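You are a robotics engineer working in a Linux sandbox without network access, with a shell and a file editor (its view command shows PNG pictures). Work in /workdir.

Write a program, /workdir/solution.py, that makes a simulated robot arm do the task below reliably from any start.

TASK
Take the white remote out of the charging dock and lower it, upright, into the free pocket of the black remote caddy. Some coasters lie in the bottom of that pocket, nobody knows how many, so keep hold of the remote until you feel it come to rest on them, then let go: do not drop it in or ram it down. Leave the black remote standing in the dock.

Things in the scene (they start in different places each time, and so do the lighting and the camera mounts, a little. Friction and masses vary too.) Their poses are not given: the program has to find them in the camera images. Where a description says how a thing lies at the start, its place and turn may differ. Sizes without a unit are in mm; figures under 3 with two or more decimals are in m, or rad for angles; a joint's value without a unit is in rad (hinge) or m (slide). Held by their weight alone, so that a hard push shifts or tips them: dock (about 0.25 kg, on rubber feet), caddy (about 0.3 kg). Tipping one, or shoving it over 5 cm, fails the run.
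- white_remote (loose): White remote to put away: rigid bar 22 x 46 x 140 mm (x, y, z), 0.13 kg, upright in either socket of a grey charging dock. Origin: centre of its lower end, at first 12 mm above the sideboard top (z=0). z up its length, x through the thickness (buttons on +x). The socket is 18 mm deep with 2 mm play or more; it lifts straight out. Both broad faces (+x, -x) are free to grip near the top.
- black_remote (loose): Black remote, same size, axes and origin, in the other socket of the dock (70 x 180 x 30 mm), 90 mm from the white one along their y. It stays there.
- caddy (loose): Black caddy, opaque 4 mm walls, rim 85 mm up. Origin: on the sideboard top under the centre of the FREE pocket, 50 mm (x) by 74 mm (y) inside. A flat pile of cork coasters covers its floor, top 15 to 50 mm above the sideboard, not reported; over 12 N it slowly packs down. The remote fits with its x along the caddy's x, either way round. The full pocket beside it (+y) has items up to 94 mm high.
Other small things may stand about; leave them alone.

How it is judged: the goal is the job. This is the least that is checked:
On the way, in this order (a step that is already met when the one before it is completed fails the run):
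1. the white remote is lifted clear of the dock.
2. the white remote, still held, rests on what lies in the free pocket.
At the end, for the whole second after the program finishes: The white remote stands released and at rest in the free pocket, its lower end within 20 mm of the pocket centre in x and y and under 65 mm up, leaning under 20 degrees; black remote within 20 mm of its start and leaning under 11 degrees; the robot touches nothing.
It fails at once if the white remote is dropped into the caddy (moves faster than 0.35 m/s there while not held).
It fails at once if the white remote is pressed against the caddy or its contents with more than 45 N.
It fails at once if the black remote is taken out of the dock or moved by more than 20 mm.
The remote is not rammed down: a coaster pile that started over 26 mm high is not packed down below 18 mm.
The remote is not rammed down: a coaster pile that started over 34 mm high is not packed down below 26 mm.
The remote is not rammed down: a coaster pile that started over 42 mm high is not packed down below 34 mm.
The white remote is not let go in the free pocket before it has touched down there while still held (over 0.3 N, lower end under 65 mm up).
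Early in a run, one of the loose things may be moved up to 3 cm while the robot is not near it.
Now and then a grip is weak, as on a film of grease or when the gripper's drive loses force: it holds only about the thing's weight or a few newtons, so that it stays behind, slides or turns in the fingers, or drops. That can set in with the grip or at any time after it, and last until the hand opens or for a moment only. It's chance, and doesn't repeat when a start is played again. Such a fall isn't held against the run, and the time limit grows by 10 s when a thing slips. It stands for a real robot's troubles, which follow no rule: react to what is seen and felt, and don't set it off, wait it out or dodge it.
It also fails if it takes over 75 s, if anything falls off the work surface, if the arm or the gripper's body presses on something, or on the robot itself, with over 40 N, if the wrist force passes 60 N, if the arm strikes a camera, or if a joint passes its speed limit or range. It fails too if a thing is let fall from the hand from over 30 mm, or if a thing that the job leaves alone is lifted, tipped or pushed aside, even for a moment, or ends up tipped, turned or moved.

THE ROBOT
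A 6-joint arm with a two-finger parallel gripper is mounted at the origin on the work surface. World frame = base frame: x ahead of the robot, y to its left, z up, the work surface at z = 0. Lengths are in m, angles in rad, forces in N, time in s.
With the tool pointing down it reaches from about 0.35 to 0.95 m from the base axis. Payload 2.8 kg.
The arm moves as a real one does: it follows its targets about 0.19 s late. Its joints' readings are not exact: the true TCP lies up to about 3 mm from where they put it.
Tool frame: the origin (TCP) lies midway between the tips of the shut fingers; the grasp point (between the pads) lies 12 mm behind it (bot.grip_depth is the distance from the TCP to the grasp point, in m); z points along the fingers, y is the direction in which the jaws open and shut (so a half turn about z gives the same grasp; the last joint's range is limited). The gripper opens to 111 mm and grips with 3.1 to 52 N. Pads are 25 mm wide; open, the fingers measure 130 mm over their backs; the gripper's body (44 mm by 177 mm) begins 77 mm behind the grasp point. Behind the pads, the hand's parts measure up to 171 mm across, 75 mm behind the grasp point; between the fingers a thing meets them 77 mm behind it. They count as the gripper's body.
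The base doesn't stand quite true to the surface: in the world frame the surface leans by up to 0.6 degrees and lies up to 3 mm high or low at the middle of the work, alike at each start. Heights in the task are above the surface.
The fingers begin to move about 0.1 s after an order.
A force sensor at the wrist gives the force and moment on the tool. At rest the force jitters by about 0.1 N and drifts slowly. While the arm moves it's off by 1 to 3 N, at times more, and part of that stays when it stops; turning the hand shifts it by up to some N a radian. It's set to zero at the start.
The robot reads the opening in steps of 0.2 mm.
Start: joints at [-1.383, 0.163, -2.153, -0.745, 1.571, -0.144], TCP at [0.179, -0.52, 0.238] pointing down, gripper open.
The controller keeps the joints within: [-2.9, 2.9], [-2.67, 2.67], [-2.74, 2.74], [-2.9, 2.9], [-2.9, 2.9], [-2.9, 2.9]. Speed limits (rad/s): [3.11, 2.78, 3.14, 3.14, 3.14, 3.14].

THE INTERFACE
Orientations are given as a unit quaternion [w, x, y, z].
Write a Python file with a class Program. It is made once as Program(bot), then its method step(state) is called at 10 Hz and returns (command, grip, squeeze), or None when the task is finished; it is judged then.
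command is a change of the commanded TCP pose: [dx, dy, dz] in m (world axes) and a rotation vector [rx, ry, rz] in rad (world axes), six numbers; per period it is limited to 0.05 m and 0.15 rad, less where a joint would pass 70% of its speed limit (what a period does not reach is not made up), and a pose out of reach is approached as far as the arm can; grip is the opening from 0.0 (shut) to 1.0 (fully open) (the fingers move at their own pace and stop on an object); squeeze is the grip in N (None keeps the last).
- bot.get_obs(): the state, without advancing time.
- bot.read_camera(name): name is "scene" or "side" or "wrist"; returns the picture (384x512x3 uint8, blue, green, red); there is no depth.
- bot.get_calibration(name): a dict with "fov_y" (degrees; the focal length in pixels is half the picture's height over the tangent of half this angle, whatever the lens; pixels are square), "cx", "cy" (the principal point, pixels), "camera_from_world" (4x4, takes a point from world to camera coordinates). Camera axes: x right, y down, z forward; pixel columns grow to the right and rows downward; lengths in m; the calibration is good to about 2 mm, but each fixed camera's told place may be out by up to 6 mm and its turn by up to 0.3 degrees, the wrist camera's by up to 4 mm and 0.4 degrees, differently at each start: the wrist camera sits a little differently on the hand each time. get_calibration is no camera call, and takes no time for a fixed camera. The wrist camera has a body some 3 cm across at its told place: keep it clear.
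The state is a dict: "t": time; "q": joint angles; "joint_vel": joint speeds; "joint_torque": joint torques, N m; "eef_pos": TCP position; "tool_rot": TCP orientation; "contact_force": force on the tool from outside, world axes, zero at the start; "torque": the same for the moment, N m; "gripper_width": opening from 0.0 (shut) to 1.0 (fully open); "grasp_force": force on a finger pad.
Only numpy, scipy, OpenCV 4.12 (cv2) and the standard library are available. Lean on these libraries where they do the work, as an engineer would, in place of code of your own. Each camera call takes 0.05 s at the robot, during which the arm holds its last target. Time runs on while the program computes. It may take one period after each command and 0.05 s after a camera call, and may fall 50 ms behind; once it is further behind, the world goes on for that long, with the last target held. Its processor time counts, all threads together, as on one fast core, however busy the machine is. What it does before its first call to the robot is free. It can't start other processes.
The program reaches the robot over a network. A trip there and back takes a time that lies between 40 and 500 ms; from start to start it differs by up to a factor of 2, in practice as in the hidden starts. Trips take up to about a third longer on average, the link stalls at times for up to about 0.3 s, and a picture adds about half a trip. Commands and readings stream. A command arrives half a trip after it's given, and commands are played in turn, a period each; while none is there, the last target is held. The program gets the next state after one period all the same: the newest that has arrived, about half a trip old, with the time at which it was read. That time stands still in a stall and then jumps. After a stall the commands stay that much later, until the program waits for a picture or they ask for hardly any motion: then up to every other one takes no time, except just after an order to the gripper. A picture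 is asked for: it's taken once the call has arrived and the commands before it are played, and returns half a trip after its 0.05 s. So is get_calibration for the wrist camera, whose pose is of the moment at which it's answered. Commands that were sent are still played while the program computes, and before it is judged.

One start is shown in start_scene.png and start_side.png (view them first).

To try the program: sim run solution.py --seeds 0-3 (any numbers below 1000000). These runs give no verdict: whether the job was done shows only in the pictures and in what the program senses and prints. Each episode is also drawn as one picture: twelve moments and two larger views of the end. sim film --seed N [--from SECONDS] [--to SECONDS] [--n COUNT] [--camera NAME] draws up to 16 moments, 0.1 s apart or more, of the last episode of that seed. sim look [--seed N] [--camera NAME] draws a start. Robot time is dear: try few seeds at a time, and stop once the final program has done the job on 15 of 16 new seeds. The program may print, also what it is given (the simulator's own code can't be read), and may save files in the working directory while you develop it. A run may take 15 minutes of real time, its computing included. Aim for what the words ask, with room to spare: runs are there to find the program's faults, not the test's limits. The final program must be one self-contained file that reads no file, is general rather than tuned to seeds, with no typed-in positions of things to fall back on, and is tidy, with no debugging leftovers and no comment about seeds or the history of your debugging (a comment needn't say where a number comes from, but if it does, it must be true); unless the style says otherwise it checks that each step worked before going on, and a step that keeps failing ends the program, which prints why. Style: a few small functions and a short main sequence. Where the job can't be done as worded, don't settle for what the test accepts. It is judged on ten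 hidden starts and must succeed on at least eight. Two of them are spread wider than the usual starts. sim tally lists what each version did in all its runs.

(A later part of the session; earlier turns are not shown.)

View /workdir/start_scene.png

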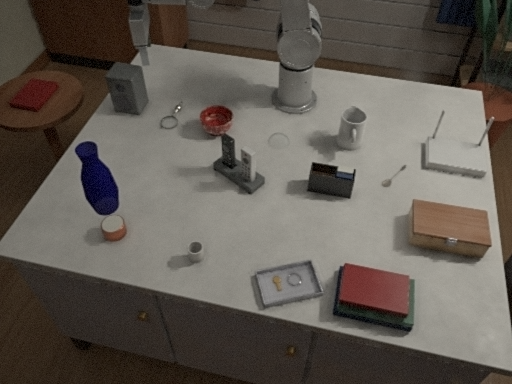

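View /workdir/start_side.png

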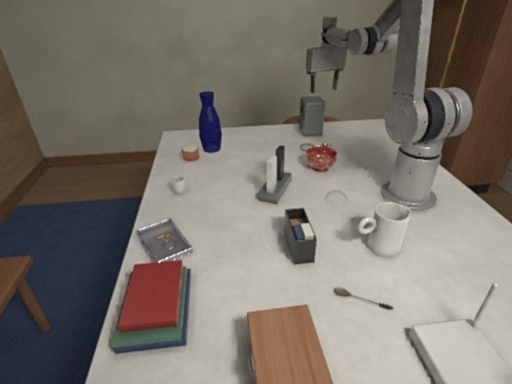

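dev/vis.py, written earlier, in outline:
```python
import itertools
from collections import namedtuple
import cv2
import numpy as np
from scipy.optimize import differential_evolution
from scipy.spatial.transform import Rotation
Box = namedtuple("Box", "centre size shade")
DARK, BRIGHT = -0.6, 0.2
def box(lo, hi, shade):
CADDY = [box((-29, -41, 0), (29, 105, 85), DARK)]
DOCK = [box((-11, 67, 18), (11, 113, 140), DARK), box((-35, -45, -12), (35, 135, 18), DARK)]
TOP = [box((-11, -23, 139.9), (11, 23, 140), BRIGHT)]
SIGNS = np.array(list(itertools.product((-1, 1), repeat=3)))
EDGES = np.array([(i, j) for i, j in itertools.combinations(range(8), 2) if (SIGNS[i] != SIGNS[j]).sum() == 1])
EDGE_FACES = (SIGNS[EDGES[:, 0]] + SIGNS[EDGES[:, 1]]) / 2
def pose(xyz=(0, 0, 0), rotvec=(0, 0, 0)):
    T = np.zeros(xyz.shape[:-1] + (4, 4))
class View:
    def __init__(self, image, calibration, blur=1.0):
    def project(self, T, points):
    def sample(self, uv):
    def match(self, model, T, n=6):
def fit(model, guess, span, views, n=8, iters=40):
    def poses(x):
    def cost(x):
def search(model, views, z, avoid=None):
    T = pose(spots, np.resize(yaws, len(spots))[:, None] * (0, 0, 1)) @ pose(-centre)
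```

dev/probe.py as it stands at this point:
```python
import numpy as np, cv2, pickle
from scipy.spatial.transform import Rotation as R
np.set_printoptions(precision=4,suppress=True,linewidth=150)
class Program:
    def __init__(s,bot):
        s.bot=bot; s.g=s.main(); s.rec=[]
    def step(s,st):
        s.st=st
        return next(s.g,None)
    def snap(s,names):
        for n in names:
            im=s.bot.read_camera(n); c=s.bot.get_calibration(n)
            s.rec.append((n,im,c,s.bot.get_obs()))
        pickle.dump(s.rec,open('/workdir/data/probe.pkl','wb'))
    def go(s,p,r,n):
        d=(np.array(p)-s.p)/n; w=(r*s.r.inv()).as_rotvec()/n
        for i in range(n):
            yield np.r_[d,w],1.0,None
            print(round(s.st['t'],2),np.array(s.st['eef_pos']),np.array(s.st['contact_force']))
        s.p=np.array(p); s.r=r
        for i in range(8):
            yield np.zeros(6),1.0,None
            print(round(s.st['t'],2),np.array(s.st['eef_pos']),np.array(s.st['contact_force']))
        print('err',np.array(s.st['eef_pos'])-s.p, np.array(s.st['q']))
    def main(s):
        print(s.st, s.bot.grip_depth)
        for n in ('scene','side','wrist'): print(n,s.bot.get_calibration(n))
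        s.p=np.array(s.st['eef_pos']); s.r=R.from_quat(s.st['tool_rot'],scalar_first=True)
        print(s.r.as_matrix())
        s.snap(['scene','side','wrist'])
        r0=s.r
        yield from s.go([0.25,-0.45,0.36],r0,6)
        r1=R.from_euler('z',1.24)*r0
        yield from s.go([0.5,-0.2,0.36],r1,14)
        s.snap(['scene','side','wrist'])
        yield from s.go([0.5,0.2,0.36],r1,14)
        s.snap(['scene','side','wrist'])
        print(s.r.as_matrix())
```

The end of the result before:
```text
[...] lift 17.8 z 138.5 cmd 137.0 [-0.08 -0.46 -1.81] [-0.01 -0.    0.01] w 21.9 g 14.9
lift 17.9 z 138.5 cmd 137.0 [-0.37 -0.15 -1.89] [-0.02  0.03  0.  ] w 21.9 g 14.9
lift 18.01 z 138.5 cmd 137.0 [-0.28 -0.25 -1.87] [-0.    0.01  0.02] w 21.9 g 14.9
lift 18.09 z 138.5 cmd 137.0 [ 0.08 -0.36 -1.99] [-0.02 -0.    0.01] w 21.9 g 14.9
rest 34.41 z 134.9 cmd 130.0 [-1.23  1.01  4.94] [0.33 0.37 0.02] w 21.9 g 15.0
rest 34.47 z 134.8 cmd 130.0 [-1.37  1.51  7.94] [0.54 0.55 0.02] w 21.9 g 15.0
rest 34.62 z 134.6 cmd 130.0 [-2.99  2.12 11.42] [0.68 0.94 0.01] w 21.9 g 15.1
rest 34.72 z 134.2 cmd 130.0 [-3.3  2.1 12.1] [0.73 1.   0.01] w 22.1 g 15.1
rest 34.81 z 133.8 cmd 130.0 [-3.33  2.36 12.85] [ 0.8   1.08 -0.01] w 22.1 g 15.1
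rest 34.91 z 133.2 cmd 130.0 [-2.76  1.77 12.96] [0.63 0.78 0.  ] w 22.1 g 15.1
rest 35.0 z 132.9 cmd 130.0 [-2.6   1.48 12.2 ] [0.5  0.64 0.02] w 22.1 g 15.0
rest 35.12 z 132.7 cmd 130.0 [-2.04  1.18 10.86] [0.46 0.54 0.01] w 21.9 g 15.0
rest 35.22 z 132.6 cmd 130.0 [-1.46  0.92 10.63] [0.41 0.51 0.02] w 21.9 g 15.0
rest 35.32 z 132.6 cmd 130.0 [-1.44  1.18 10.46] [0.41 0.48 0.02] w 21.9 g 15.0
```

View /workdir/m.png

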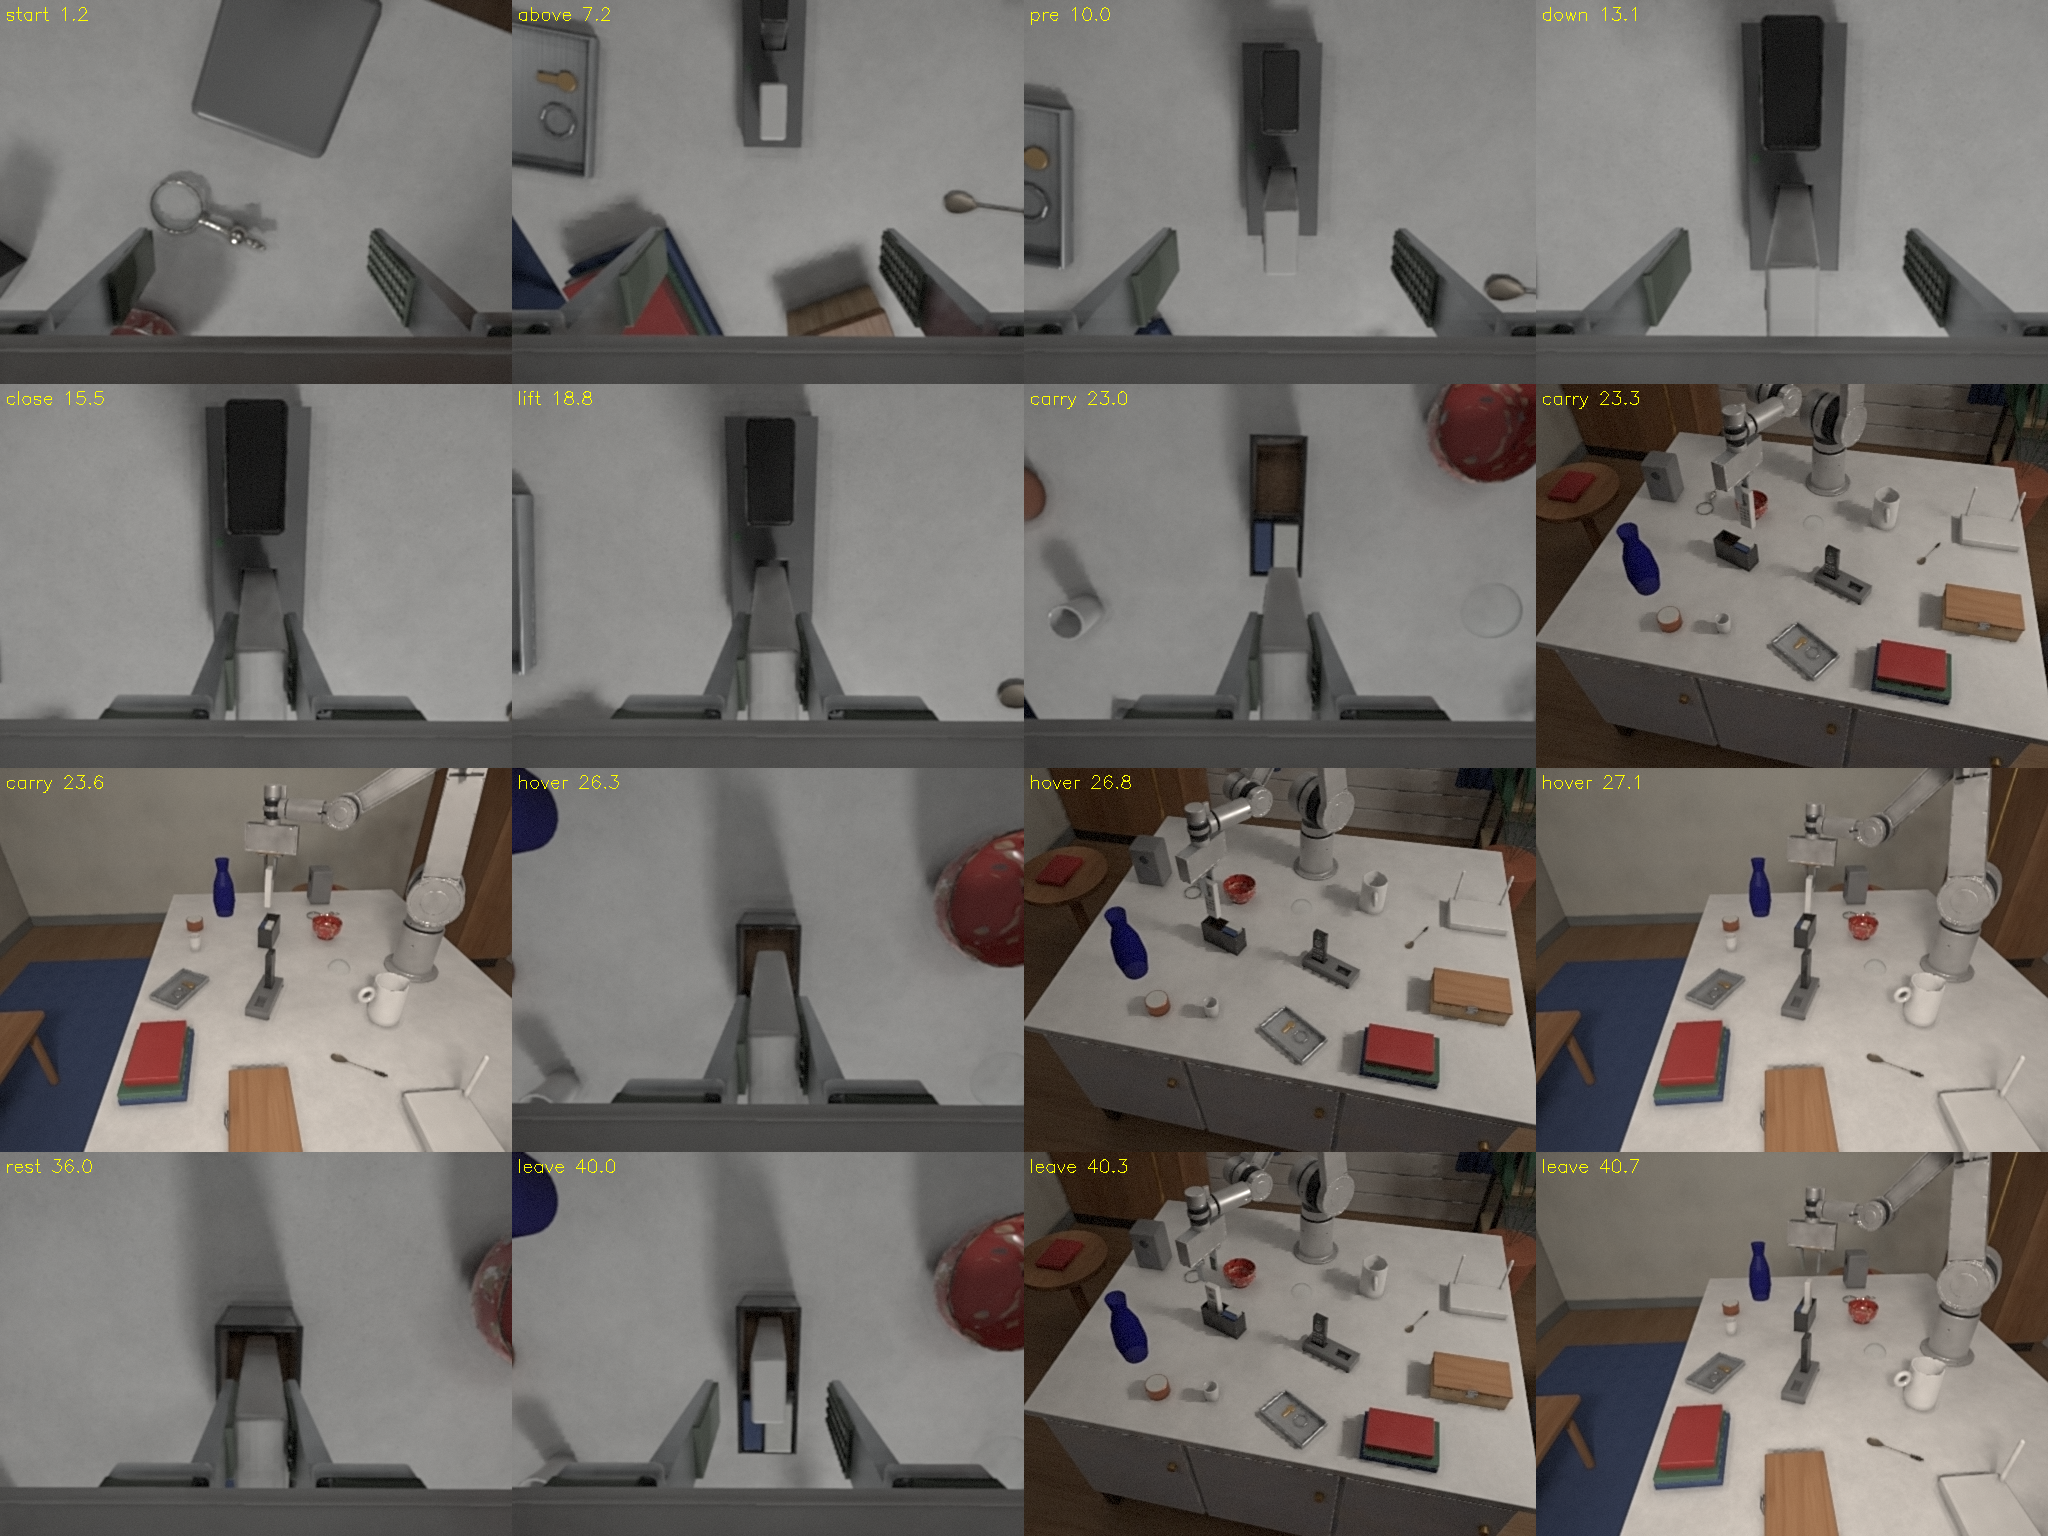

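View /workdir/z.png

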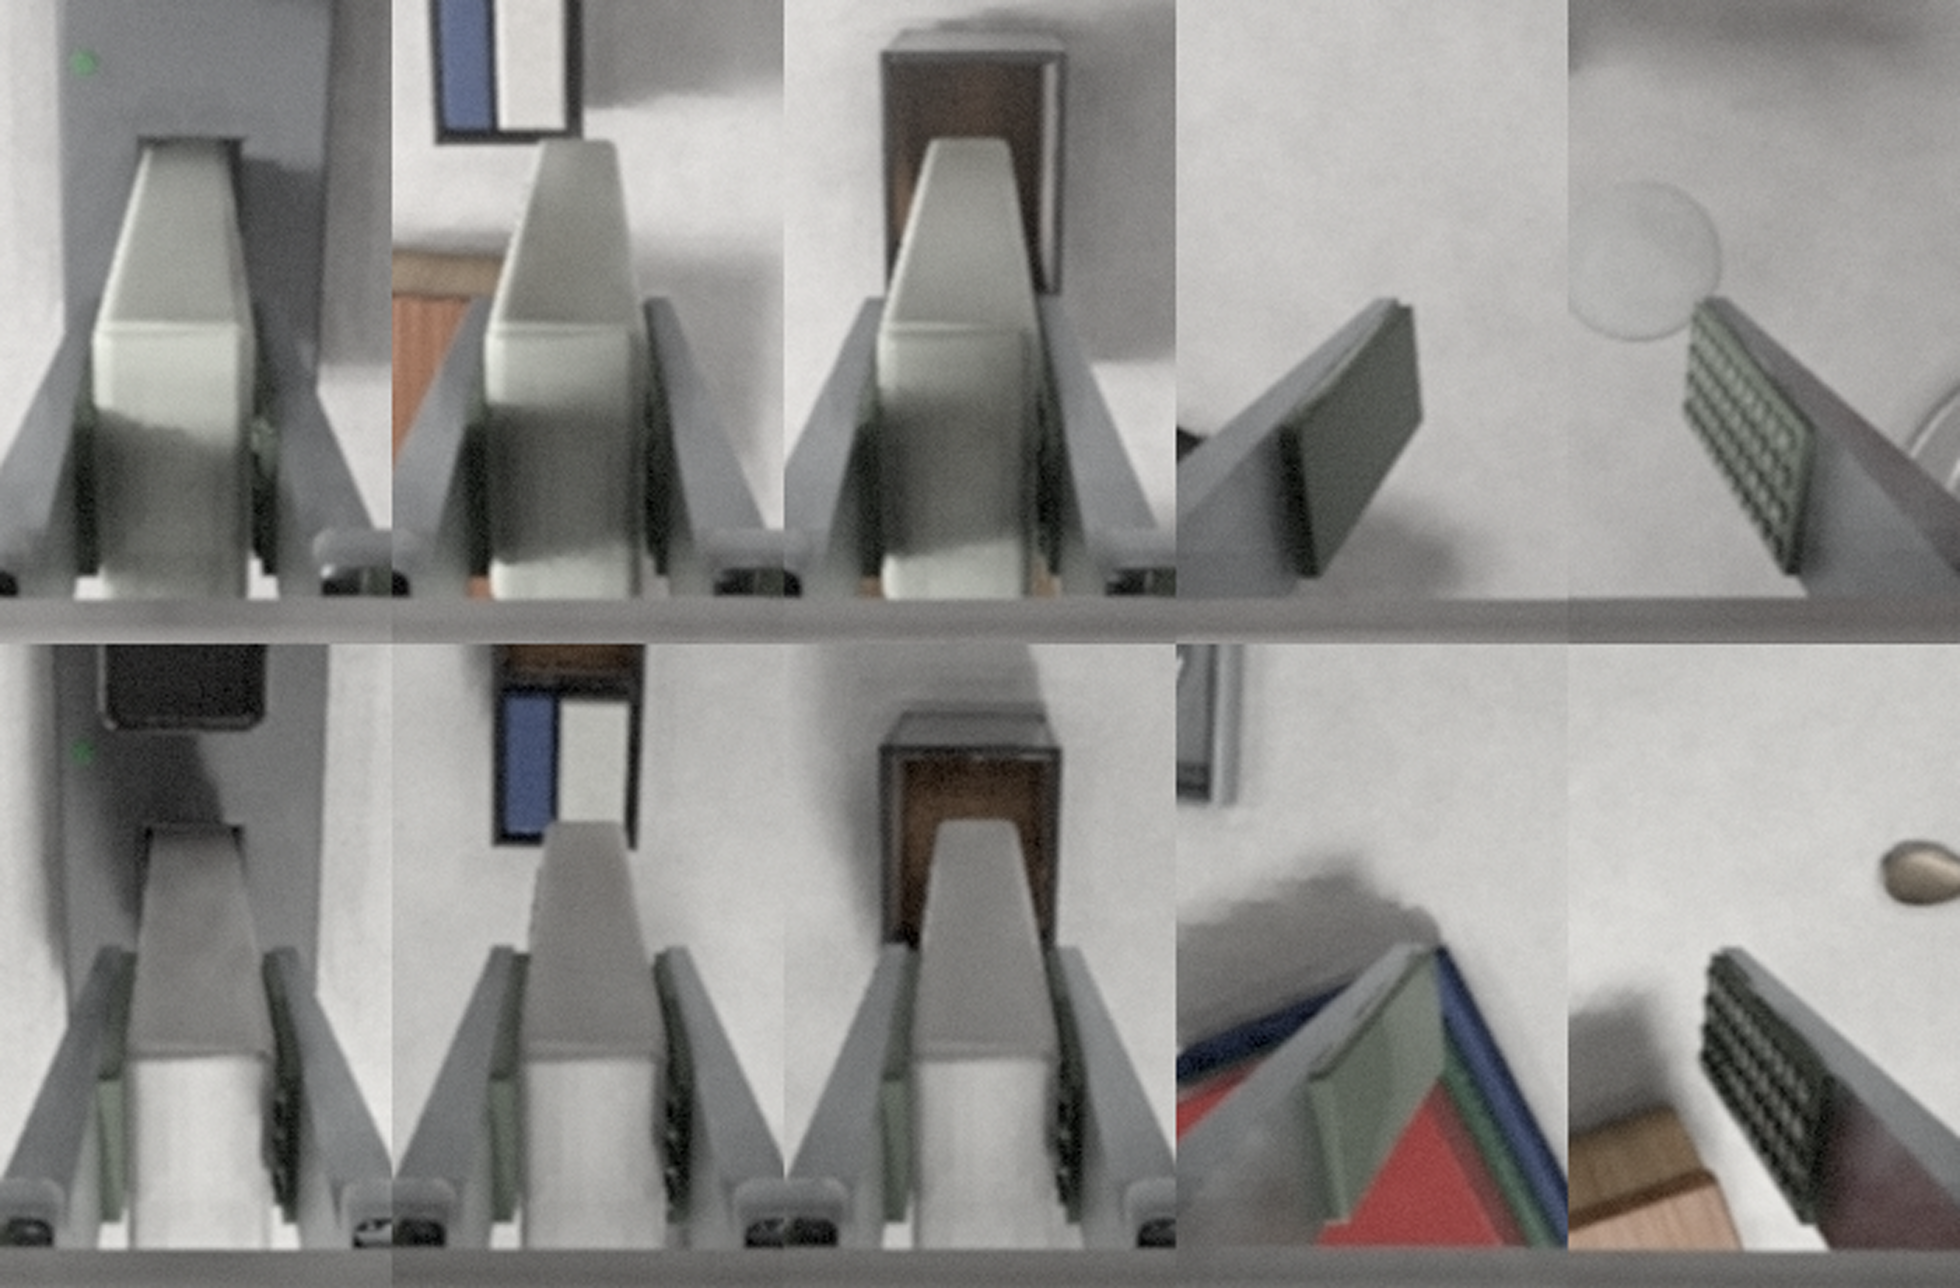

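```bash
cd /workdir; cat > dev/t2.py <<'E'
import sys,pickle; sys.path.insert(0,'dev')
from vis import *
np.set_printoptions(precision=4,suppress=True,linewidth=170)
def tcp(st): return pose(st['eef_pos'],Rotation.from_quat(st['tool_rot'],scalar_first=True).as_rotvec())
PADS=[box((-12.5,55.5,-40),(12.5,60,0),DARK),box((-12.5,-60,-40),(12.5,-55.5,0),DARK)]
R=[[('p',)+x for x in pickle.load(open('data/probe.pkl','rb'))]]+[pickle.load(open(f'data/proto{k}.pkl','rb'))[0] for k in (0,1)]
out=[]
for rec in R:
    W=[x for x in rec if x[1]=='wrist']
    t,n,im,c,st=W[0]; print(np.linalg.inv(c['camera_from_world']@tcp(st))[:3],c['fov_y'],c['cx'],c['cy'])
    for t,n,im,c,st in W[:3]:
        v=View(im,c,1); T=tcp(st)
        F,s=fit(PADS,T,(.008,.008,.008,0,0,0),[v],n=12); print(t,(np.linalg.inv(T)@F)[:3,3],s)
    big=cv2.resize(im,None,fx=3.5,fy=3.5,interpolation=cv2.INTER_CUBIC)
    draw(big,v,PADS,T,3.5,(0,0,255));draw(big,v,PADS,F,3.5); out.append(big[750:1200])
cv2.imwrite('m.png',np.vstack(out))
E
python3 dev/t2.py
```

View /workdir/m.png

```text
[[-0.0006 -0.9676 -0.2526  0.0696]
 [ 1.     -0.0012  0.0023 -0.0007]
 [-0.0025 -0.2526  0.9676 -0.1629]] 59.25295856911426 257.12603679736446 191.55119314456422
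p [-0.0013  0.003  -0.008 ] 0.22170731020910278
p [-0.0008  0.0024 -0.0052] 0.2822535487398197
p [-0.001   0.0022 -0.0059] 0.29382420932681735
[[-0.0007 -0.9675 -0.2527  0.0696]
 [ 1.     -0.0013  0.0022 -0.0007]
 [-0.0025 -0.2527  0.9675 -0.1629]] 59.25295856911426 257.12603679736446 191.55119314456422
start [-0.0006 -0.0017 -0.005 ] 0.2744562032574791
above [-0.0007 -0.0017 -0.0053] 0.25898067260422214
pre [-0.0007 -0.0017 -0.0051] 0.2739757533207459
[[-0.0007 -0.9676 -0.2526  0.0696]
 [ 1.     -0.0013  0.0023 -0.0006]
 [-0.0025 -0.2526  0.9676 -0.1629]] 59.25295856911426 257.12603679736446 191.55119314456422
start [-0.0021  0.0017 -0.0044] 0.27713469514278666
above [-0.005   0.0039  0.0014] 0.23025094956804049
pre [-0.002   0.0013 -0.0042] 0.28465081083517635
```

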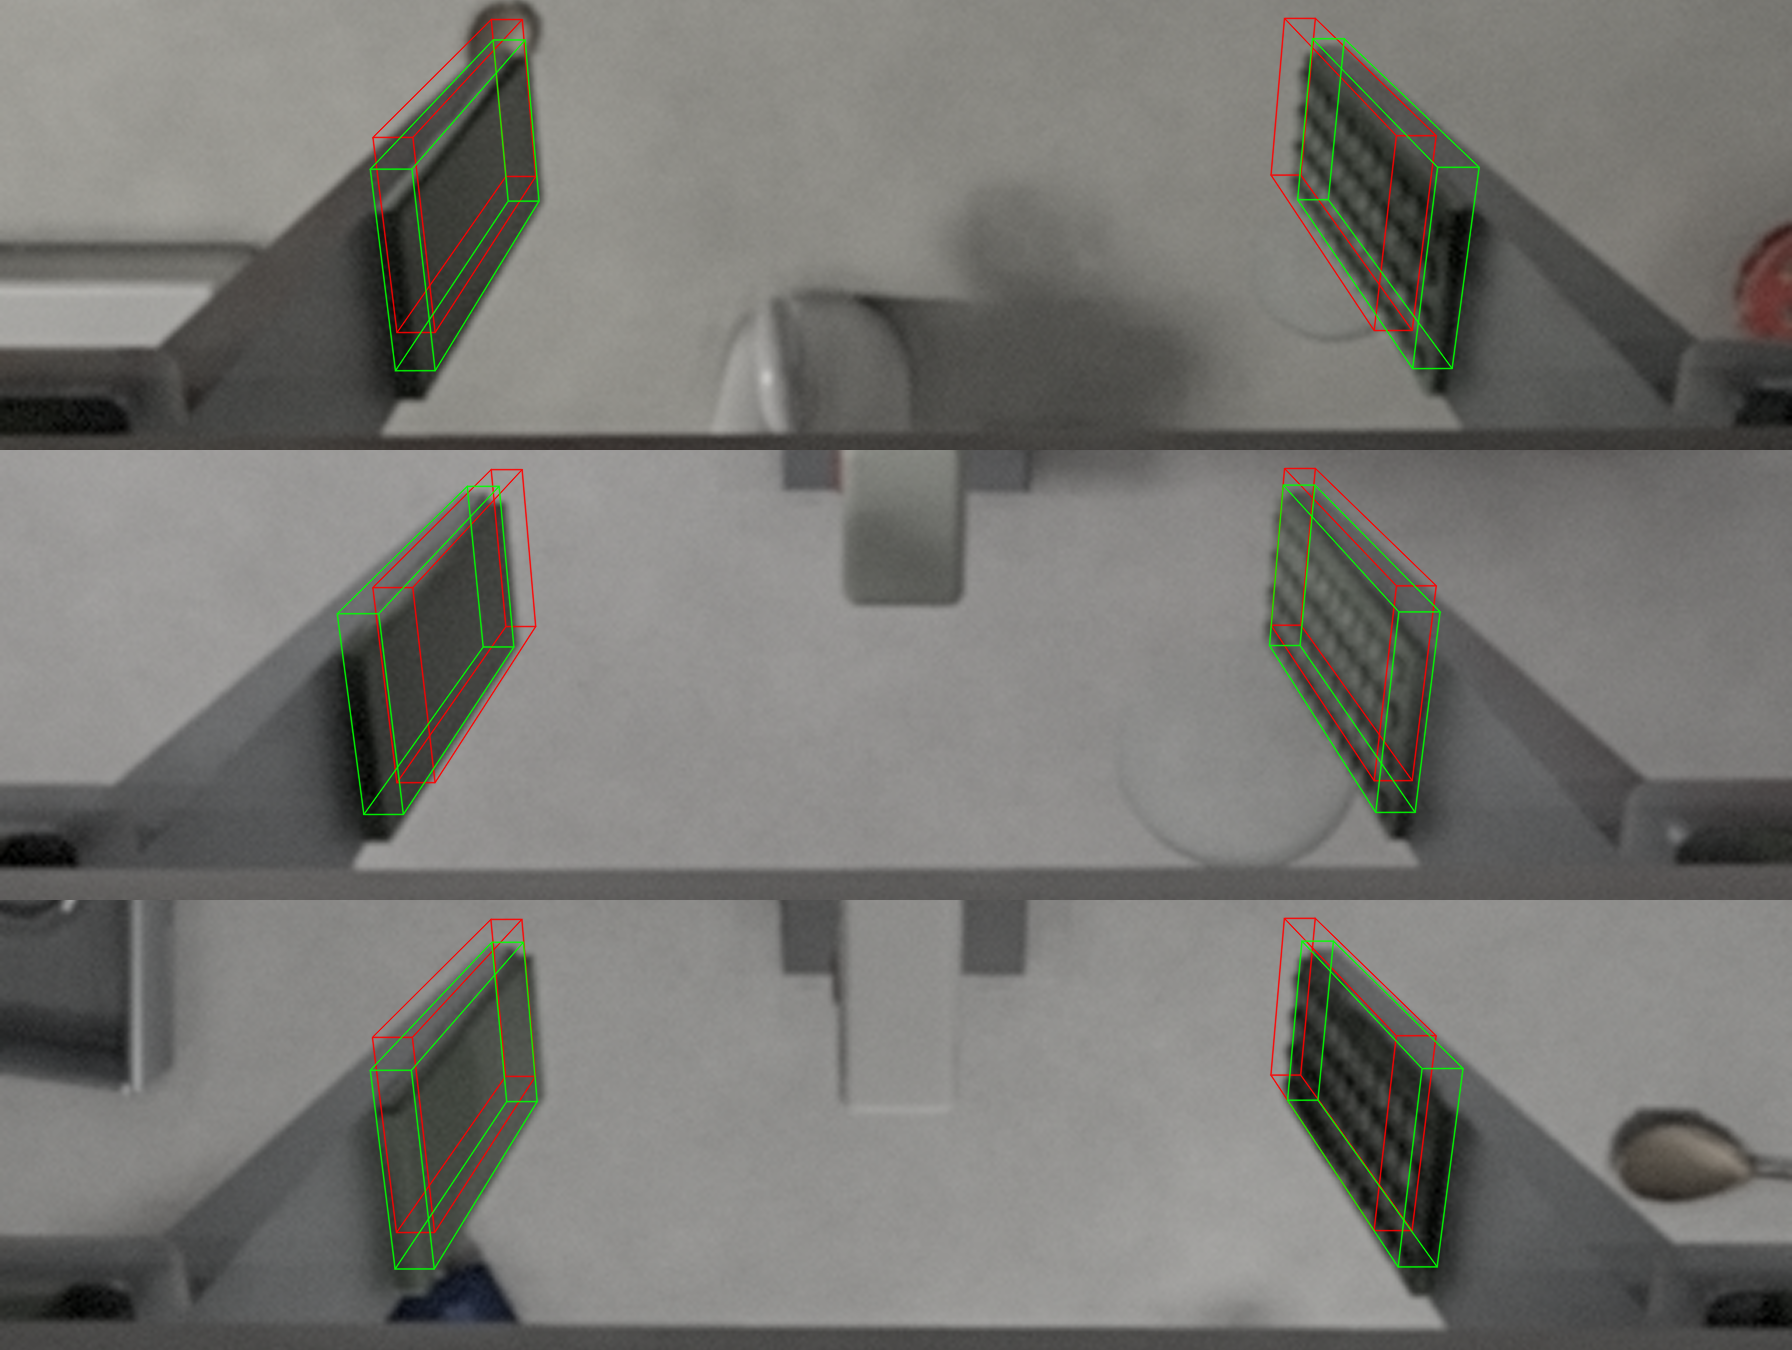

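```bash
cd /workdir; cat > solution.py <<'E'
"""Move the white remote from its dock into the caddy's free pocket and set it down by feel.

Things are found by fitting the outlines of box models to the pictures. Poses are 4x4 matrices.
Steps that move the arm are generators which yield one command per control period.
"""
import itertools
from collections import deque, namedtuple

import cv2
import numpy as np
from scipy.optimize import differential_evolution
from scipy.spatial.transform import Rotation

PERIOD = 0.1
OPENING = 0.111
SQUEEZE = 14.0          # firm, yet the remote slides in the pads before it can press with 45 N
LENGTH = 0.140          # of the remote
SEAT = 0.012            # height of its lower end in the dock
GRIP_DEPTH = 0.048      # fingertips below its top
CAMERA_OFFSET = 0.07    # of the wrist camera, along the tool's x
LOOK_HEIGHT = 0.27      # of the TCP; what it carries then clears the black remote
ATTEMPTS = 4


class Trouble(Exception):
    """A step did not work."""


# ---------------------------------------------------------------- geometry

def pose(xyz=(0, 0, 0), rotvec=(0, 0, 0)):
    """One pose, or a stack of them."""
    T = np.zeros(np.shape(xyz)[:-1] + (4, 4))
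    T[..., :3, :3] = Rotation.from_rotvec(rotvec).as_matrix()
    T[..., :3, 3], T[..., 3, 3] = xyz, 1
    return T


FLIP = pose(rotvec=(np.pi, 0, 0))
HALF_TURN = pose(rotvec=(0, 0, np.pi))
END_GRIP = pose((0, 0, LENGTH - GRIP_DEPTH), (0, 0, np.pi / 2)) @ FLIP


def point(T, xyz):
    return T[:3, :3] @ xyz + T[:3, 3]


def at_height(T, z):
    return pose((0, 0, z - T[2, 3])) @ T


def tool_pose(state):
    return pose(state["eef_pos"], Rotation.from_quat(state["tool_rot"], scalar_first=True).as_rotvec())


def to_polar(T):
    """Radius, bearing, height, wrist turn (relative to the bearing), pitch and roll of a tool pose."""
    x, y, z = T[:3, 3]
    bearing = np.arctan2(y, x)
    hand = pose(rotvec=(0, 0, -bearing)) @ T @ FLIP
    return np.r_[np.hypot(x, y), bearing, z, Rotation.from_matrix(hand[:3, :3]).as_euler("ZYX")]


def from_polar(p):
    hand = pose((p[0], 0, p[2]), Rotation.from_euler("ZYX", p[3:]).as_rotvec())
    return pose(rotvec=(0, 0, p[1])) @ hand @ FLIP


def gap(A, B):
    """The shift and the rotation vector, in world axes, that take A to B."""
    return np.r_[B[:3, 3] - A[:3, 3], Rotation.from_matrix(B[:3, :3] @ A[:3, :3].T).as_rotvec()]


# ---------------------------------------------------------------- vision

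Box = namedtuple("Box", "centre size contrast")
DARK, BRIGHT, ANY = -0.6, 0.2, 0    # log brightness of a box against what is behind it


def box(low_mm, high_mm, contrast):
    low, high = np.array(low_mm) / 1000, np.array(high_mm) / 1000
    return Box((low + high) / 2, high - low, contrast)


CADDY = [box((-29, -41, 0), (29, 105, 85), DARK)]
DOCK = [box((-11, 67, 18), (11, 113, 140), DARK),        # black remote and dock, in the white one's frame
        box((-35, -45, -12), (35, 135, 18), DARK)]
REMOTE = [box((-11, -23, 0), (11, 23, 140), ANY)]
REMOTE_TOP = [box((-10.5, -22.5, 139.9), (10.5, 22.5, 140), BRIGHT)]
PADS = [box((-13.5, 55.5, -45), (11.5, 60, -5), DARK), box((-13.5, -60, -45), (11.5, -55.5, -5), DARK)]

CORNERS = np.array(list(itertools.product((-1, 1), repeat=3)))
EDGES = np.array([e for e in itertools.combinations(range(8), 2) if np.ptp(CORNERS[list(e)], axis=0).sum() == 2])
EDGE_FACES = CORNERS[EDGES].mean(1)


class View:
    """A picture, with the camera's matrix and its camera-from-world pose."""

    def __init__(self, image, calibration, camera):
        f = len(image) / 2 / np.tan(np.radians(calibration["fov_y"]) / 2)
        self.K = np.array([[f, 0, calibration["cx"]], [0, f, calibration["cy"]], [0, 0, 1]])
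        self.camera = camera
        self.colour = (image / np.median(image[64:288:4, 96:416:4], axis=(0, 1))).astype(np.float32)
        self.tones = {}

    def tone(self, blur):
        """Log brightness relative to the table. Strongly coloured things do not count as dark."""
        if blur not in self.tones:
            b, g, r = cv2.split(cv2.GaussianBlur(self.colour, (0, 0), blur))
            grey = (b + g + r) / 3
            chroma = np.maximum(cv2.max(b, cv2.max(g, r)) - cv2.min(b, cv2.min(g, r)) - 0.1, 0)
            self.tones[blur] = np.log(np.maximum(grey, np.minimum(grey + 2 * chroma, 1)) + 0.1)
        return self.tones[blur]

    def project(self, T, points):
        M = self.K @ (self.camera @ T)[..., :3, :]
        p = points @ M[..., :3].swapaxes(-1, -2) + M[..., None, :, 3]
        return p[..., :2] / p[..., 2:]

    def match(self, model, T, blur, samples=8):
        """How well the model's edges show in the picture (at most 1), for each of a stack of poses."""
        eye = np.linalg.inv(self.camera @ T)[:, :3, 3]
        total = length = 0
        for part in model:
            corners = self.project(T, part.centre + CORNERS * part.size / 2)
            start = corners[:, EDGES[:, 0]]
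            along = corners[:, EDGES[:, 1]] - start
            size = np.linalg.norm(along, axis=2) + 1e-9
            out = 1.5 * blur * along[..., ::-1] * (1, -1) / size[..., None]
            out *= np.sign((out * (start - corners.mean(1, keepdims=True))).sum(2, keepdims=True))
            uv = start[:, :, None] + along[:, :, None] * ((np.arange(samples) + 0.5) / samples)[:, None]
            inside, outside = (lookup(self.tone(blur), uv + side * out[:, :, None]) for side in (-1, 1))
            jump = np.nan_to_num(inside - outside)
            faces_seen = ((eye - part.centre)[:, None] * EDGE_FACES > part.size / 2).sum(2)
            if part.contrast == ANY:
                jump, weight = abs(jump) / 0.1, size * (faces_seen > 0)
            else:
                jump, weight = jump / part.contrast, size * (faces_seen == 1)
            total += (weight * (jump / (1 + abs(jump))).mean(2)).sum(1)
            length += weight.sum(1)
        return total / length


def lookup(image, uv):
    """Values of a one-channel image at pixel positions; NaN outside it."""
    grid = uv.reshape(len(uv), -1, 2).astype(np.float32)
    return cv2.remap(image, grid, None, cv2.INTER_LINEAR, borderValue=np.nan).reshape(uv.shape[:-1])


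def fit(model, guess, span, views, blur, rounds=40):
    """The best pose and its score, within span (x, y, z, three turns; the model's axes) of the guess."""
    free = np.flatnonzero(span)

    def poses(x):
        change = np.zeros((x.shape[1], 6))
        change[:, free] = x.T
        return guess @ pose(change[:, :3], change[:, 3:])

    def cost(x):
        T = poses(x)
        return -np.mean([view.match(model, T, blur) for view in views], axis=0)

    best = differential_evolution(cost, [(-span[i], span[i]) for i in free], x0=np.zeros(len(free)), popsize=20,
                                  maxiter=rounds, tol=0.003, polish=False, vectorized=True, updating="deferred", rng=0)
    return poses(best.x[:, None])[0], -best.fun


def search(model, height, views, away_from=None):
    """The best upright pose of a dark model anywhere in front of the robot, and its score."""
    centre = model[0].centre
    spots = np.mgrid[0.25:0.95:0.01, -0.55:0.55:0.01, 0:1].reshape(3, -1).T + (0, 0, height + centre[2])
    spots = spots[lookup(views[0].tone(1.2), views[0].project(np.eye(4), spots)[None])[0] < -0.3]
    if away_from is not None:
        spots = spots[np.linalg.norm((spots - away_from)[:, :2], axis=1) > 0.08]
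    turns = np.radians(np.arange(0, 360, 15))[:, None] * (0, 0, 1)
    T = [pose(spots, turn) @ pose(-centre) for turn in turns]
    score = np.array([sum(view.match(model, t, 1.2, 3) for view in views) for t in T])
    best = np.argsort(score.max(0))[-3:]
    return max((fit(model, T[score[:, i].argmax()][i], (0.015, 0.015, 0, 0, 0, 0.25), views, 1.2, 10) for i in best),
               key=lambda found: found[1])


def free_pocket(caddy, view):
    """The caddy's pose the right way round: its items look bluer than the cork."""
    items = np.mgrid[-0.018:0.019:0.006, 0.05:0.095:0.005, 0.09:0.1:1].reshape(3, -1).T
    ways = caddy, caddy @ pose((0, 2 * CADDY[0].centre[1], 0)) @ HALF_TURN
    blue = [np.nan_to_num(lookup(view.colour[..., 0], view.project(T, items)[None])).mean() for T in ways]
    print("blue", blue)
    return ways[np.argmax(blue)]


# ---------------------------------------------------------------- the arm

class Arm:
    def __init__(self, bot):
        self.bot = bot
        self.state = bot.get_obs()
        self.target = tool_pose(self.state)
        self.opening, self.holding = OPENING, False
        self.forces = deque(maxlen=4)
        self.calibration = {name: bot.get_calibration(name) for name in ("scene", "side", "wrist")}
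        self.camera_from_tool = self.calibration["wrist"]["camera_from_world"] @ self.target

    def look(self, name):
        image = self.bot.read_camera(name)
        camera = self.calibration[name]["camera_from_world"]
        if name == "wrist":
            self.state = self.bot.get_obs()
            camera = self.camera_from_tool @ np.linalg.inv(tool_pose(self.state))
        return View(image, self.calibration[name], camera)

    def width(self):
        return self.state["gripper_width"] * OPENING

    def force(self):
        """The mean of the last few force readings."""
        return np.mean(self.forces, axis=0)

    def send(self, target):
        command, self.target = gap(self.target, target), target
        self.state = yield command, self.opening / OPENING, SQUEEZE
        self.forces.append(self.state["contact_force"])
        if self.holding and self.width() < 0.015:
            self.holding = False
            raise Trouble("the remote slipped out of the fingers")

    def wait(self, seconds, until=lambda: False):
        for _ in range(round(seconds / PERIOD)):
            if until():
                break
            yield from self.send(self.target)

    def arrived(self):
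        return (np.linalg.norm(self.state["eef_pos"] - self.target[:3, 3]) < 0.0025
                and np.abs(self.state["joint_vel"]).max() < 0.02)

    def move(self, goal, speed=0.4, settle=True, guard=15.0):
        """Move smoothly, swinging round the base. A change of force beyond guard stops the move."""
        a, b = to_polar(self.target), to_polar(goal)
        distance = np.linalg.norm((b - a)[:3] * (1, max(a[0], b[0]), 1))
        turn = np.linalg.norm((b - a)[3:] + (b[1] - a[1], 0, 0))
        steps = 2 + int(1.5 * max(distance / speed, turn / 1.3, abs(b[3] - a[3]) / 1.7) / PERIOD)
        before = self.state["contact_force"]
        for u in np.minimum(np.arange(1, steps + 20 * settle + 1) / steps, 1):
            yield from self.send(from_polar(a + (b - a) * u * u * (3 - 2 * u)))
            if np.linalg.norm(self.state["contact_force"] - before) > guard:
                yield from self.send(tool_pose(self.state))
                raise Trouble("the hand met something on its way")
            if u == 1 and self.arrived():
                return
        if settle and np.linalg.norm(self.state["eef_pos"] - goal[:3, 3]) > 0.005:
            self.target = tool_pose(self.state)
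            raise Trouble("the arm did not reach its goal")

    def nearest(self, goals):
        """The goal that takes the least turning of the wrist, within its range."""
        now = to_polar(self.target)[3]
        return min(goals, key=lambda T: abs(to_polar(T)[3] - now) + 10 * (abs(to_polar(T)[3] + 0.15) > 2.6))

    def look_down_on(self, T, xyz):
        """Take a wrist picture from straight above a point of a thing, with the jaws along its x."""
        yaw = np.arctan2(T[1, 0], T[0, 0]) + np.pi / 2
        above = at_height(pose(point(T, xyz), (0, 0, yaw)), LOOK_HEIGHT) @ FLIP
        yield from self.move(self.nearest([above @ way @ pose((-CAMERA_OFFSET, 0, 0)) for way in (np.eye(4), HALF_TURN)]))
        return self.look("wrist")

    def feel_down(self, lowest):
        """Creep down until the load comes off the hand and stays off; the TCP goes no lower than lowest."""
        yield from self.wait(0.4)
        free = self.force()[2]
        sag = self.state["eef_pos"][2] - self.target[2, 3]
        while self.target[2, 3] > lowest:
            lead = self.state["eef_pos"][2] - sag - self.target[2, 3]
            if self.forces[-1][2] - free > 2 or self.force()[2] - free > 1:
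                yield from self.send(pose((0, 0, max(lead - 0.0008, 0))) @ self.target)
                yield from self.wait(0.9)
                print("felt", self.force()[2] - free, lead)
                if self.force()[2] - free > 0.9:
                    return
            else:
                yield from self.send(pose((0, 0, -np.clip(0.0028 - lead, 0, 0.0004))) @ self.target)
        raise Trouble("felt nothing to rest on")

    def release(self, opening):
        self.opening, self.holding = opening, False
        yield from self.wait(2, until=lambda: self.width() > opening - 0.005)
        if self.width() < opening - 0.005:
            raise Trouble("the fingers did not open")


# ---------------------------------------------------------------- the job

def survey(arm):
    """Rough poses of the white remote and the caddy, from the fixed cameras."""
    views = [arm.look("scene"), arm.look("side")]
    caddy, caddy_score = search(CADDY, 0, views)
    remote, dock_score = search(DOCK, SEAT, views, point(caddy, CADDY[0].centre))
    print("survey", caddy[:2, 3], caddy_score, remote[:2, 3], dock_score)
    if min(caddy_score, dock_score) < 0.15:
        raise Trouble("the dock or the caddy is not in sight")
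    return remote, caddy, views


def align_camera(arm):
    """Correct the wrist camera's told place by where it sees the open fingers."""
    view, tool = arm.look("wrist"), tool_pose(arm.state)
    seen, score = fit(PADS, tool, (0.005, 0.005, 0, 0, 0, 0), [view], 1)
    print("pads", (np.linalg.inv(tool) @ seen)[:3, 3], score)
    if score > 0.15:
        arm.camera_from_tool = arm.camera_from_tool @ np.linalg.inv(tool) @ seen


def measure(arm, model, guess, least_score, name):
    """Refine an upright thing's pose from straight above; also gives the picture."""
    for _ in range(3):
        view = yield from arm.look_down_on(guess, model[0].centre)
        rough, _ = fit(model, guess, (0.045, 0.045, 0, 0, 0, 0.35), [view], 3, 60)
        found, score = fit(model, rough, (0.005, 0.005, 0.012, 0, 0, 0.08), [view], 1)
        print(name, arm.state["t"], found[:3, 3], gap(guess, found), score)
        shift = np.linalg.norm((found - guess)[:2, 3])
        guess = at_height(found, guess[2, 3])
        if score > least_score and shift < 0.02:
            return guess, view
    raise Trouble(f"the {name} is not where it was expected")


def pick(arm, remote):
    """Grip the remote and lift it clear; gives its pose in the tool frame."""
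    grip = arm.nearest([remote @ END_GRIP, remote @ END_GRIP @ HALF_TURN])
    arm.opening = 0.06
    yield from arm.move(grip @ pose((0, 0, -GRIP_DEPTH - 0.03)), settle=False)
    yield from arm.move(grip, 0.12, guard=8)
    arm.opening = 0
    yield from arm.wait(2, until=lambda: arm.state["grasp_force"] > SQUEEZE / 2)
    if abs(arm.width() - 0.022) > 0.003:
        raise Trouble("the fingers did not close on the remote")
    arm.holding = True
    view = arm.look("wrist")
    held = np.linalg.inv(tool_pose(arm.state)) @ remote
    yield from arm.move(pose((0, 0, 0.025)) @ grip, 0.06, settle=False)
    yield from arm.move(at_height(grip, LOOK_HEIGHT), 0.25, settle=False)
    return held


def set_down(arm, caddy, held):
    """Lower the remote into the pocket until it rests, let go and draw back; gives its pose."""
    rest = arm.nearest([caddy @ way @ np.linalg.inv(held) for way in (np.eye(4), HALF_TURN)])
    yield from arm.move(pose((0, 0, 0.115)) @ rest, 0.2)
    arm.look("wrist")
    yield from arm.move(pose((0, 0, 0.060)) @ rest, 0.06, guard=4)
    yield from arm.feel_down(rest[2, 3] + 0.003)
    remote = tool_pose(arm.state) @ held
    print("rest", arm.state["t"], remote[2, 3])
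    yield from arm.release(0.06)
    yield from arm.move(arm.target @ pose((0, 0, -GRIP_DEPTH - 0.03)), 0.15, settle=False)
    return remote


def job(bot):
    arm = Arm(bot)
    align_camera(arm)
    remote, caddy, before = survey(arm)
    yield from arm.move(at_height(arm.target, LOOK_HEIGHT + 0.03), settle=False)
    remote, _ = yield from measure(arm, REMOTE_TOP, remote, 0.35, "white remote")
    held = yield from pick(arm, remote)
    caddy, view = yield from measure(arm, CADDY, caddy, 0.25, "caddy")
    caddy = free_pocket(caddy, view)
    remote = yield from set_down(arm, caddy, held)
    remote, _ = yield from measure(arm, REMOTE_TOP, remote, 0.3, "white remote")
    print("end", (np.linalg.inv(caddy) @ remote)[:3, 3])


class Program:
    def __init__(self, bot):
        self.job, self.started = job(bot), False

    def step(self, state):
        try:
            command = self.job.send(state if self.started else None)
        except StopIteration:
            return None
        except Trouble as trouble:
            print("Giving up:", trouble)
            return None
        self.started = True
        return command
E
cat > dev/rec.py <<'E'

# ---- development recorder
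import pickle, os
np.set_printoptions(precision=4,suppress=True,linewidth=170)
class Spy:
    def __init__(s,bot): s.bot=bot; s.rec=[]
    def __getattr__(s,k): return getattr(s.bot,k)
_look=Arm.look
REC=[]
def look(self,name):
    orig=self.bot
    class B:
        def __getattr__(s,k): return getattr(orig,k)
        def read_camera(s,n):
            s.im=orig.read_camera(n); return s.im
    b=self.bot=B(); v=_look(self,name); self.bot=orig
    REC.append(dict(name=name,im=b.im,cal=self.calibration[name],cam=v.camera,st=self.state,holding=self.holding))
    return v
Arm.look=look
_P=Program
class Program(_P):
    def __init__(s,bot):
        super().__init__(bot); s.log=[]; REC.clear()
    def step(s,st):
        r=super().step(st); r=s.inject(st,r); s.log.append((st,r))
        if r is None:
            n=len([f for f in os.listdir('/workdir/data') if f.startswith('run')])
            pickle.dump((list(REC),s.log),open(f'/workdir/data/run{n}.pkl','wb')); print('saved run',n)
        return r
    def inject(s,st,r): return r
E
cat solution.py dev/rec.py > dev/run.py; sim run dev/run.py --seeds 3-8
```

```text
seed 3: ran (32.21 s, 0.41 s of it while the program computed)
  peaks (forces smoothed over 0.04 s; joint_speed as a share of its limit): {'wrist_N': 11.81, 'joint_speed': 0.31}
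  printed:
    pads [0.0024 0.0012 0.    ] 0.20654447498968176
    survey [0.5897 0.14  ] 0.4462908474632542 [ 0.5724 -0.2675] 0.3430223744880985
    white remote 5.3667 [ 0.5693 -0.2651  0.0175] [-0.0031  0.0024  0.0055  0.      0.      0.0169] 0.6755795957959624
    caddy 13.7 [ 0.6102  0.1279 -0.0095] [ 0.0205 -0.0121 -0.0095  0.      0.     -0.0208] 0.4945786484473771
    caddy 15.2667 [ 0.6102  0.1273 -0.0087] [ 0.     -0.0006 -0.0087  0.      0.     -0.0015] 0.42939492607290164
    blue [np.float32(0.22616099), np.float32(0.8882241)]
    felt 11.823894334558343 0.0017574132800818876
    rest 27.1917 0.03688035225591972
    white remote 30.7333 [0.5956 0.0658 0.0442] [ 0.0012  0.0009  0.0073  0.     -0.     -0.0027] 0.8095714165937608
    end [0.0026 0.0009 0.0369]
    saved run 2
seed 4: ran (28.13 s, 0.62 s of it while the program computed)
  peaks (forces smoothed over 0.04 s; joint_speed as a share of its limit): {'wrist_N': 9.81, 'joint_speed': 0.3}
  printed:
    pads [0.0017 0.0025 0.    ] 0.21631640253987025
    survey [ 0.6641 -0.055 ] 0.3965373340815445 [0.5688 0.1596] 0.32960387275572867
    white remote 5.9 [0.5669 0.1545 0.0073] [-0.0018 -0.0052 -0.0047  0.      0.     -0.014 ] 0.6746871078239626
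    caddy 13.3333 [ 0.6789 -0.0768 -0.0119] [ 0.0148 -0.0217 -0.0119  0.      0.     -0.0166] 0.4116924106997621
    caddy 14.4833 [ 0.6788 -0.0766 -0.0119] [-0.0001  0.0002 -0.0119  0.      0.      0.0007] 0.4373034505531466
    blue [np.float32(0.30086157), np.float32(0.8384253)]
    felt 10.702361677434896 0.0012859792538431336
    rest 23.6083 0.04561951621585168
    white remote 26.7 [ 0.6631 -0.1399  0.0481] [-0.0004 -0.0009  0.0025 -0.     -0.      0.0033] 0.7678893043938481
    end [ 0.0011 -0.0012  0.0456]
    saved run 0
seed 5: ran (33.43 s, 0.41 s of it while the program computed)
  peaks (forces smoothed over 0.04 s; joint_speed as a share of its limit): {'wrist_N': 12.74, 'joint_speed': 0.28}
  printed:
    pads [0.0046 0.0025 0.    ] 0.2738310681870897
    survey [0.5601 0.1659] 0.44288711279136195 [ 0.4307 -0.1896] 0.3496549533546609
    white remote 5.725 [ 0.4306 -0.1832  0.0143] [-0.0001  0.0064  0.0023  0.      0.     -0.0128] 0.6864998737152533
    caddy 14.7083 [ 0.5344  0.177  -0.0119] [-0.0257  0.0111 -0.0119  0.      0.     -0.0205] 0.4765206265976296
    caddy 16.2083 [ 0.5349  0.176  -0.0117] [ 0.0004 -0.001  -0.0117  0.      0.      0.0004] 0.4593401629480208
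    blue [np.float32(0.81557584), np.float32(0.2420066)]
    felt 12.000136216253281 0.001730310003242863
    rest 28.5167 0.03554530075710009
    white remote 32.0 [0.5385 0.1754 0.0366] [ 0.0021 -0.0003  0.0011  0.     -0.     -0.0012] 0.7960025985149963
    end [0.0036 0.0008 0.0355]
    saved run 1
seed 6: ran (39.99 s, 0.87 s of it while the program computed)
  peaks (forces smoothed over 0.04 s; joint_speed as a share of its limit): {'wrist_N': 12.65, 'joint_speed': 0.23}
  printed:
    pads [0.0017 0.0021 0.    ] 0.22418636654070823
    survey [ 0.5267 -0.0571] 0.43134593502041324 [0.6293 0.3205] 0.25478310445901936
    white remote 8.3917 [0.6235 0.3157 0.011 ] [-0.0057 -0.0048 -0.001   0.      0.      0.0054] 0.6659868134487306
    caddy 17.625 [ 0.5477 -0.0683 -0.0095] [ 0.021  -0.0112 -0.0095  0.      0.     -0.0383] 0.4664196785071496
    caddy 19.15 [ 0.5468 -0.0675 -0.0095] [-0.0009  0.0008 -0.0095  0.      0.      0.002 ] 0.4779405412935559
    blue [np.float32(0.12723166), np.float32(0.7478936)]
    felt 12.15463409621626 0.002214680682966111
    rest 34.8083 0.021968264200814297
    white remote 38.4917 [ 0.54   -0.1327  0.0335] [-0.0001 -0.0009  0.0116  0.     -0.     -0.005 ] 0.8089157176790499
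    end [ 0.0018 -0.0016  0.022 ]
    saved run 3
seed 7: ran (31.17 s, 0.77 s of it while the program computed)
  peaks (forces smoothed over 0.04 s; joint_speed as a share of its limit): {'wrist_N': 11.41, 'joint_speed': 0.25}
  printed:
    pads [ 0.0024 -0.0001 -0.    ] 0.23992554481624964
    survey [0.5498 0.2437] 0.40699081422247724 [ 0.5211 -0.1405] 0.33228474097139976
    white remote 6.7583 [ 0.5162 -0.1511  0.0136] [-0.0049 -0.0106  0.0016  0.      0.     -0.0078] 0.687567633621648
    caddy 15.1083 [ 0.5382  0.2224 -0.0115] [-0.0116 -0.0213 -0.0115  0.      0.     -0.0008] 0.49717668437529366
    caddy 16.6 [ 0.5386  0.2227 -0.0118] [ 0.0004  0.0003 -0.0118  0.      0.     -0.0021] 0.5218116689738502
    blue [np.float32(0.85664344), np.float32(0.31201372)]
    felt 12.15591537183009 0.002036691350772113
    rest 26.2667 0.045346477908221286
    white remote 29.6667 [0.5426 0.2211 0.0461] [ 0.0022 -0.0018  0.0007 -0.0001 -0.      0.0153] 0.7655665264890605
    end [ 0.0035 -0.0026  0.0453]
    saved run 4
seed 8: ran (31.9 s, 0.23 s of it while the program computed)
  peaks (forces smoothed over 0.04 s; joint_speed as a share of its limit): {'wrist_N': 12.39, 'joint_speed': 0.23}
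  printed:
    pads [ 0.0015 -0.0005  0.    ] 0.2334634402231568
    survey [ 0.5298 -0.1613] 0.34054355285976406 [0.5035 0.2079] 0.26037489853128304
    white remote 6.8833 [0.4947 0.2099 0.0162] [-0.0088  0.002   0.0042  0.      0.     -0.0502] 0.6933588184689616
    caddy 14.6667 [ 0.5407 -0.1598 -0.0116] [ 0.0109  0.0015 -0.0116  0.      0.     -0.0222] 0.4579345345287284
    blue [np.float32(0.19918989), np.float32(0.78142536)]
    felt 12.234870158634216 0.002372558109666828
    rest 27.2833 0.033877926743233075
    white remote 30.5 [ 0.5362 -0.2252  0.0427] [ 0.0006 -0.0001  0.0088  0.     -0.     -0.0071] 0.7871167711976204
    end [ 0.0024 -0.0015  0.0339]
    saved run 5
seed 3 drawn, picture: /workdir/pics/film_9_3.png
seed 4 drawn, picture: /workdir/pics/film_9_4.png
seed 5 drawn, picture: /workdir/pics/film_9_5.png
seed 6 drawn, picture: /workdir/pics/film_9_6.png
seed 7 drawn, picture: /workdir/pics/film_9_7.png
seed 8 drawn, picture: /workdir/pics/film_9_8.png
6 run
```

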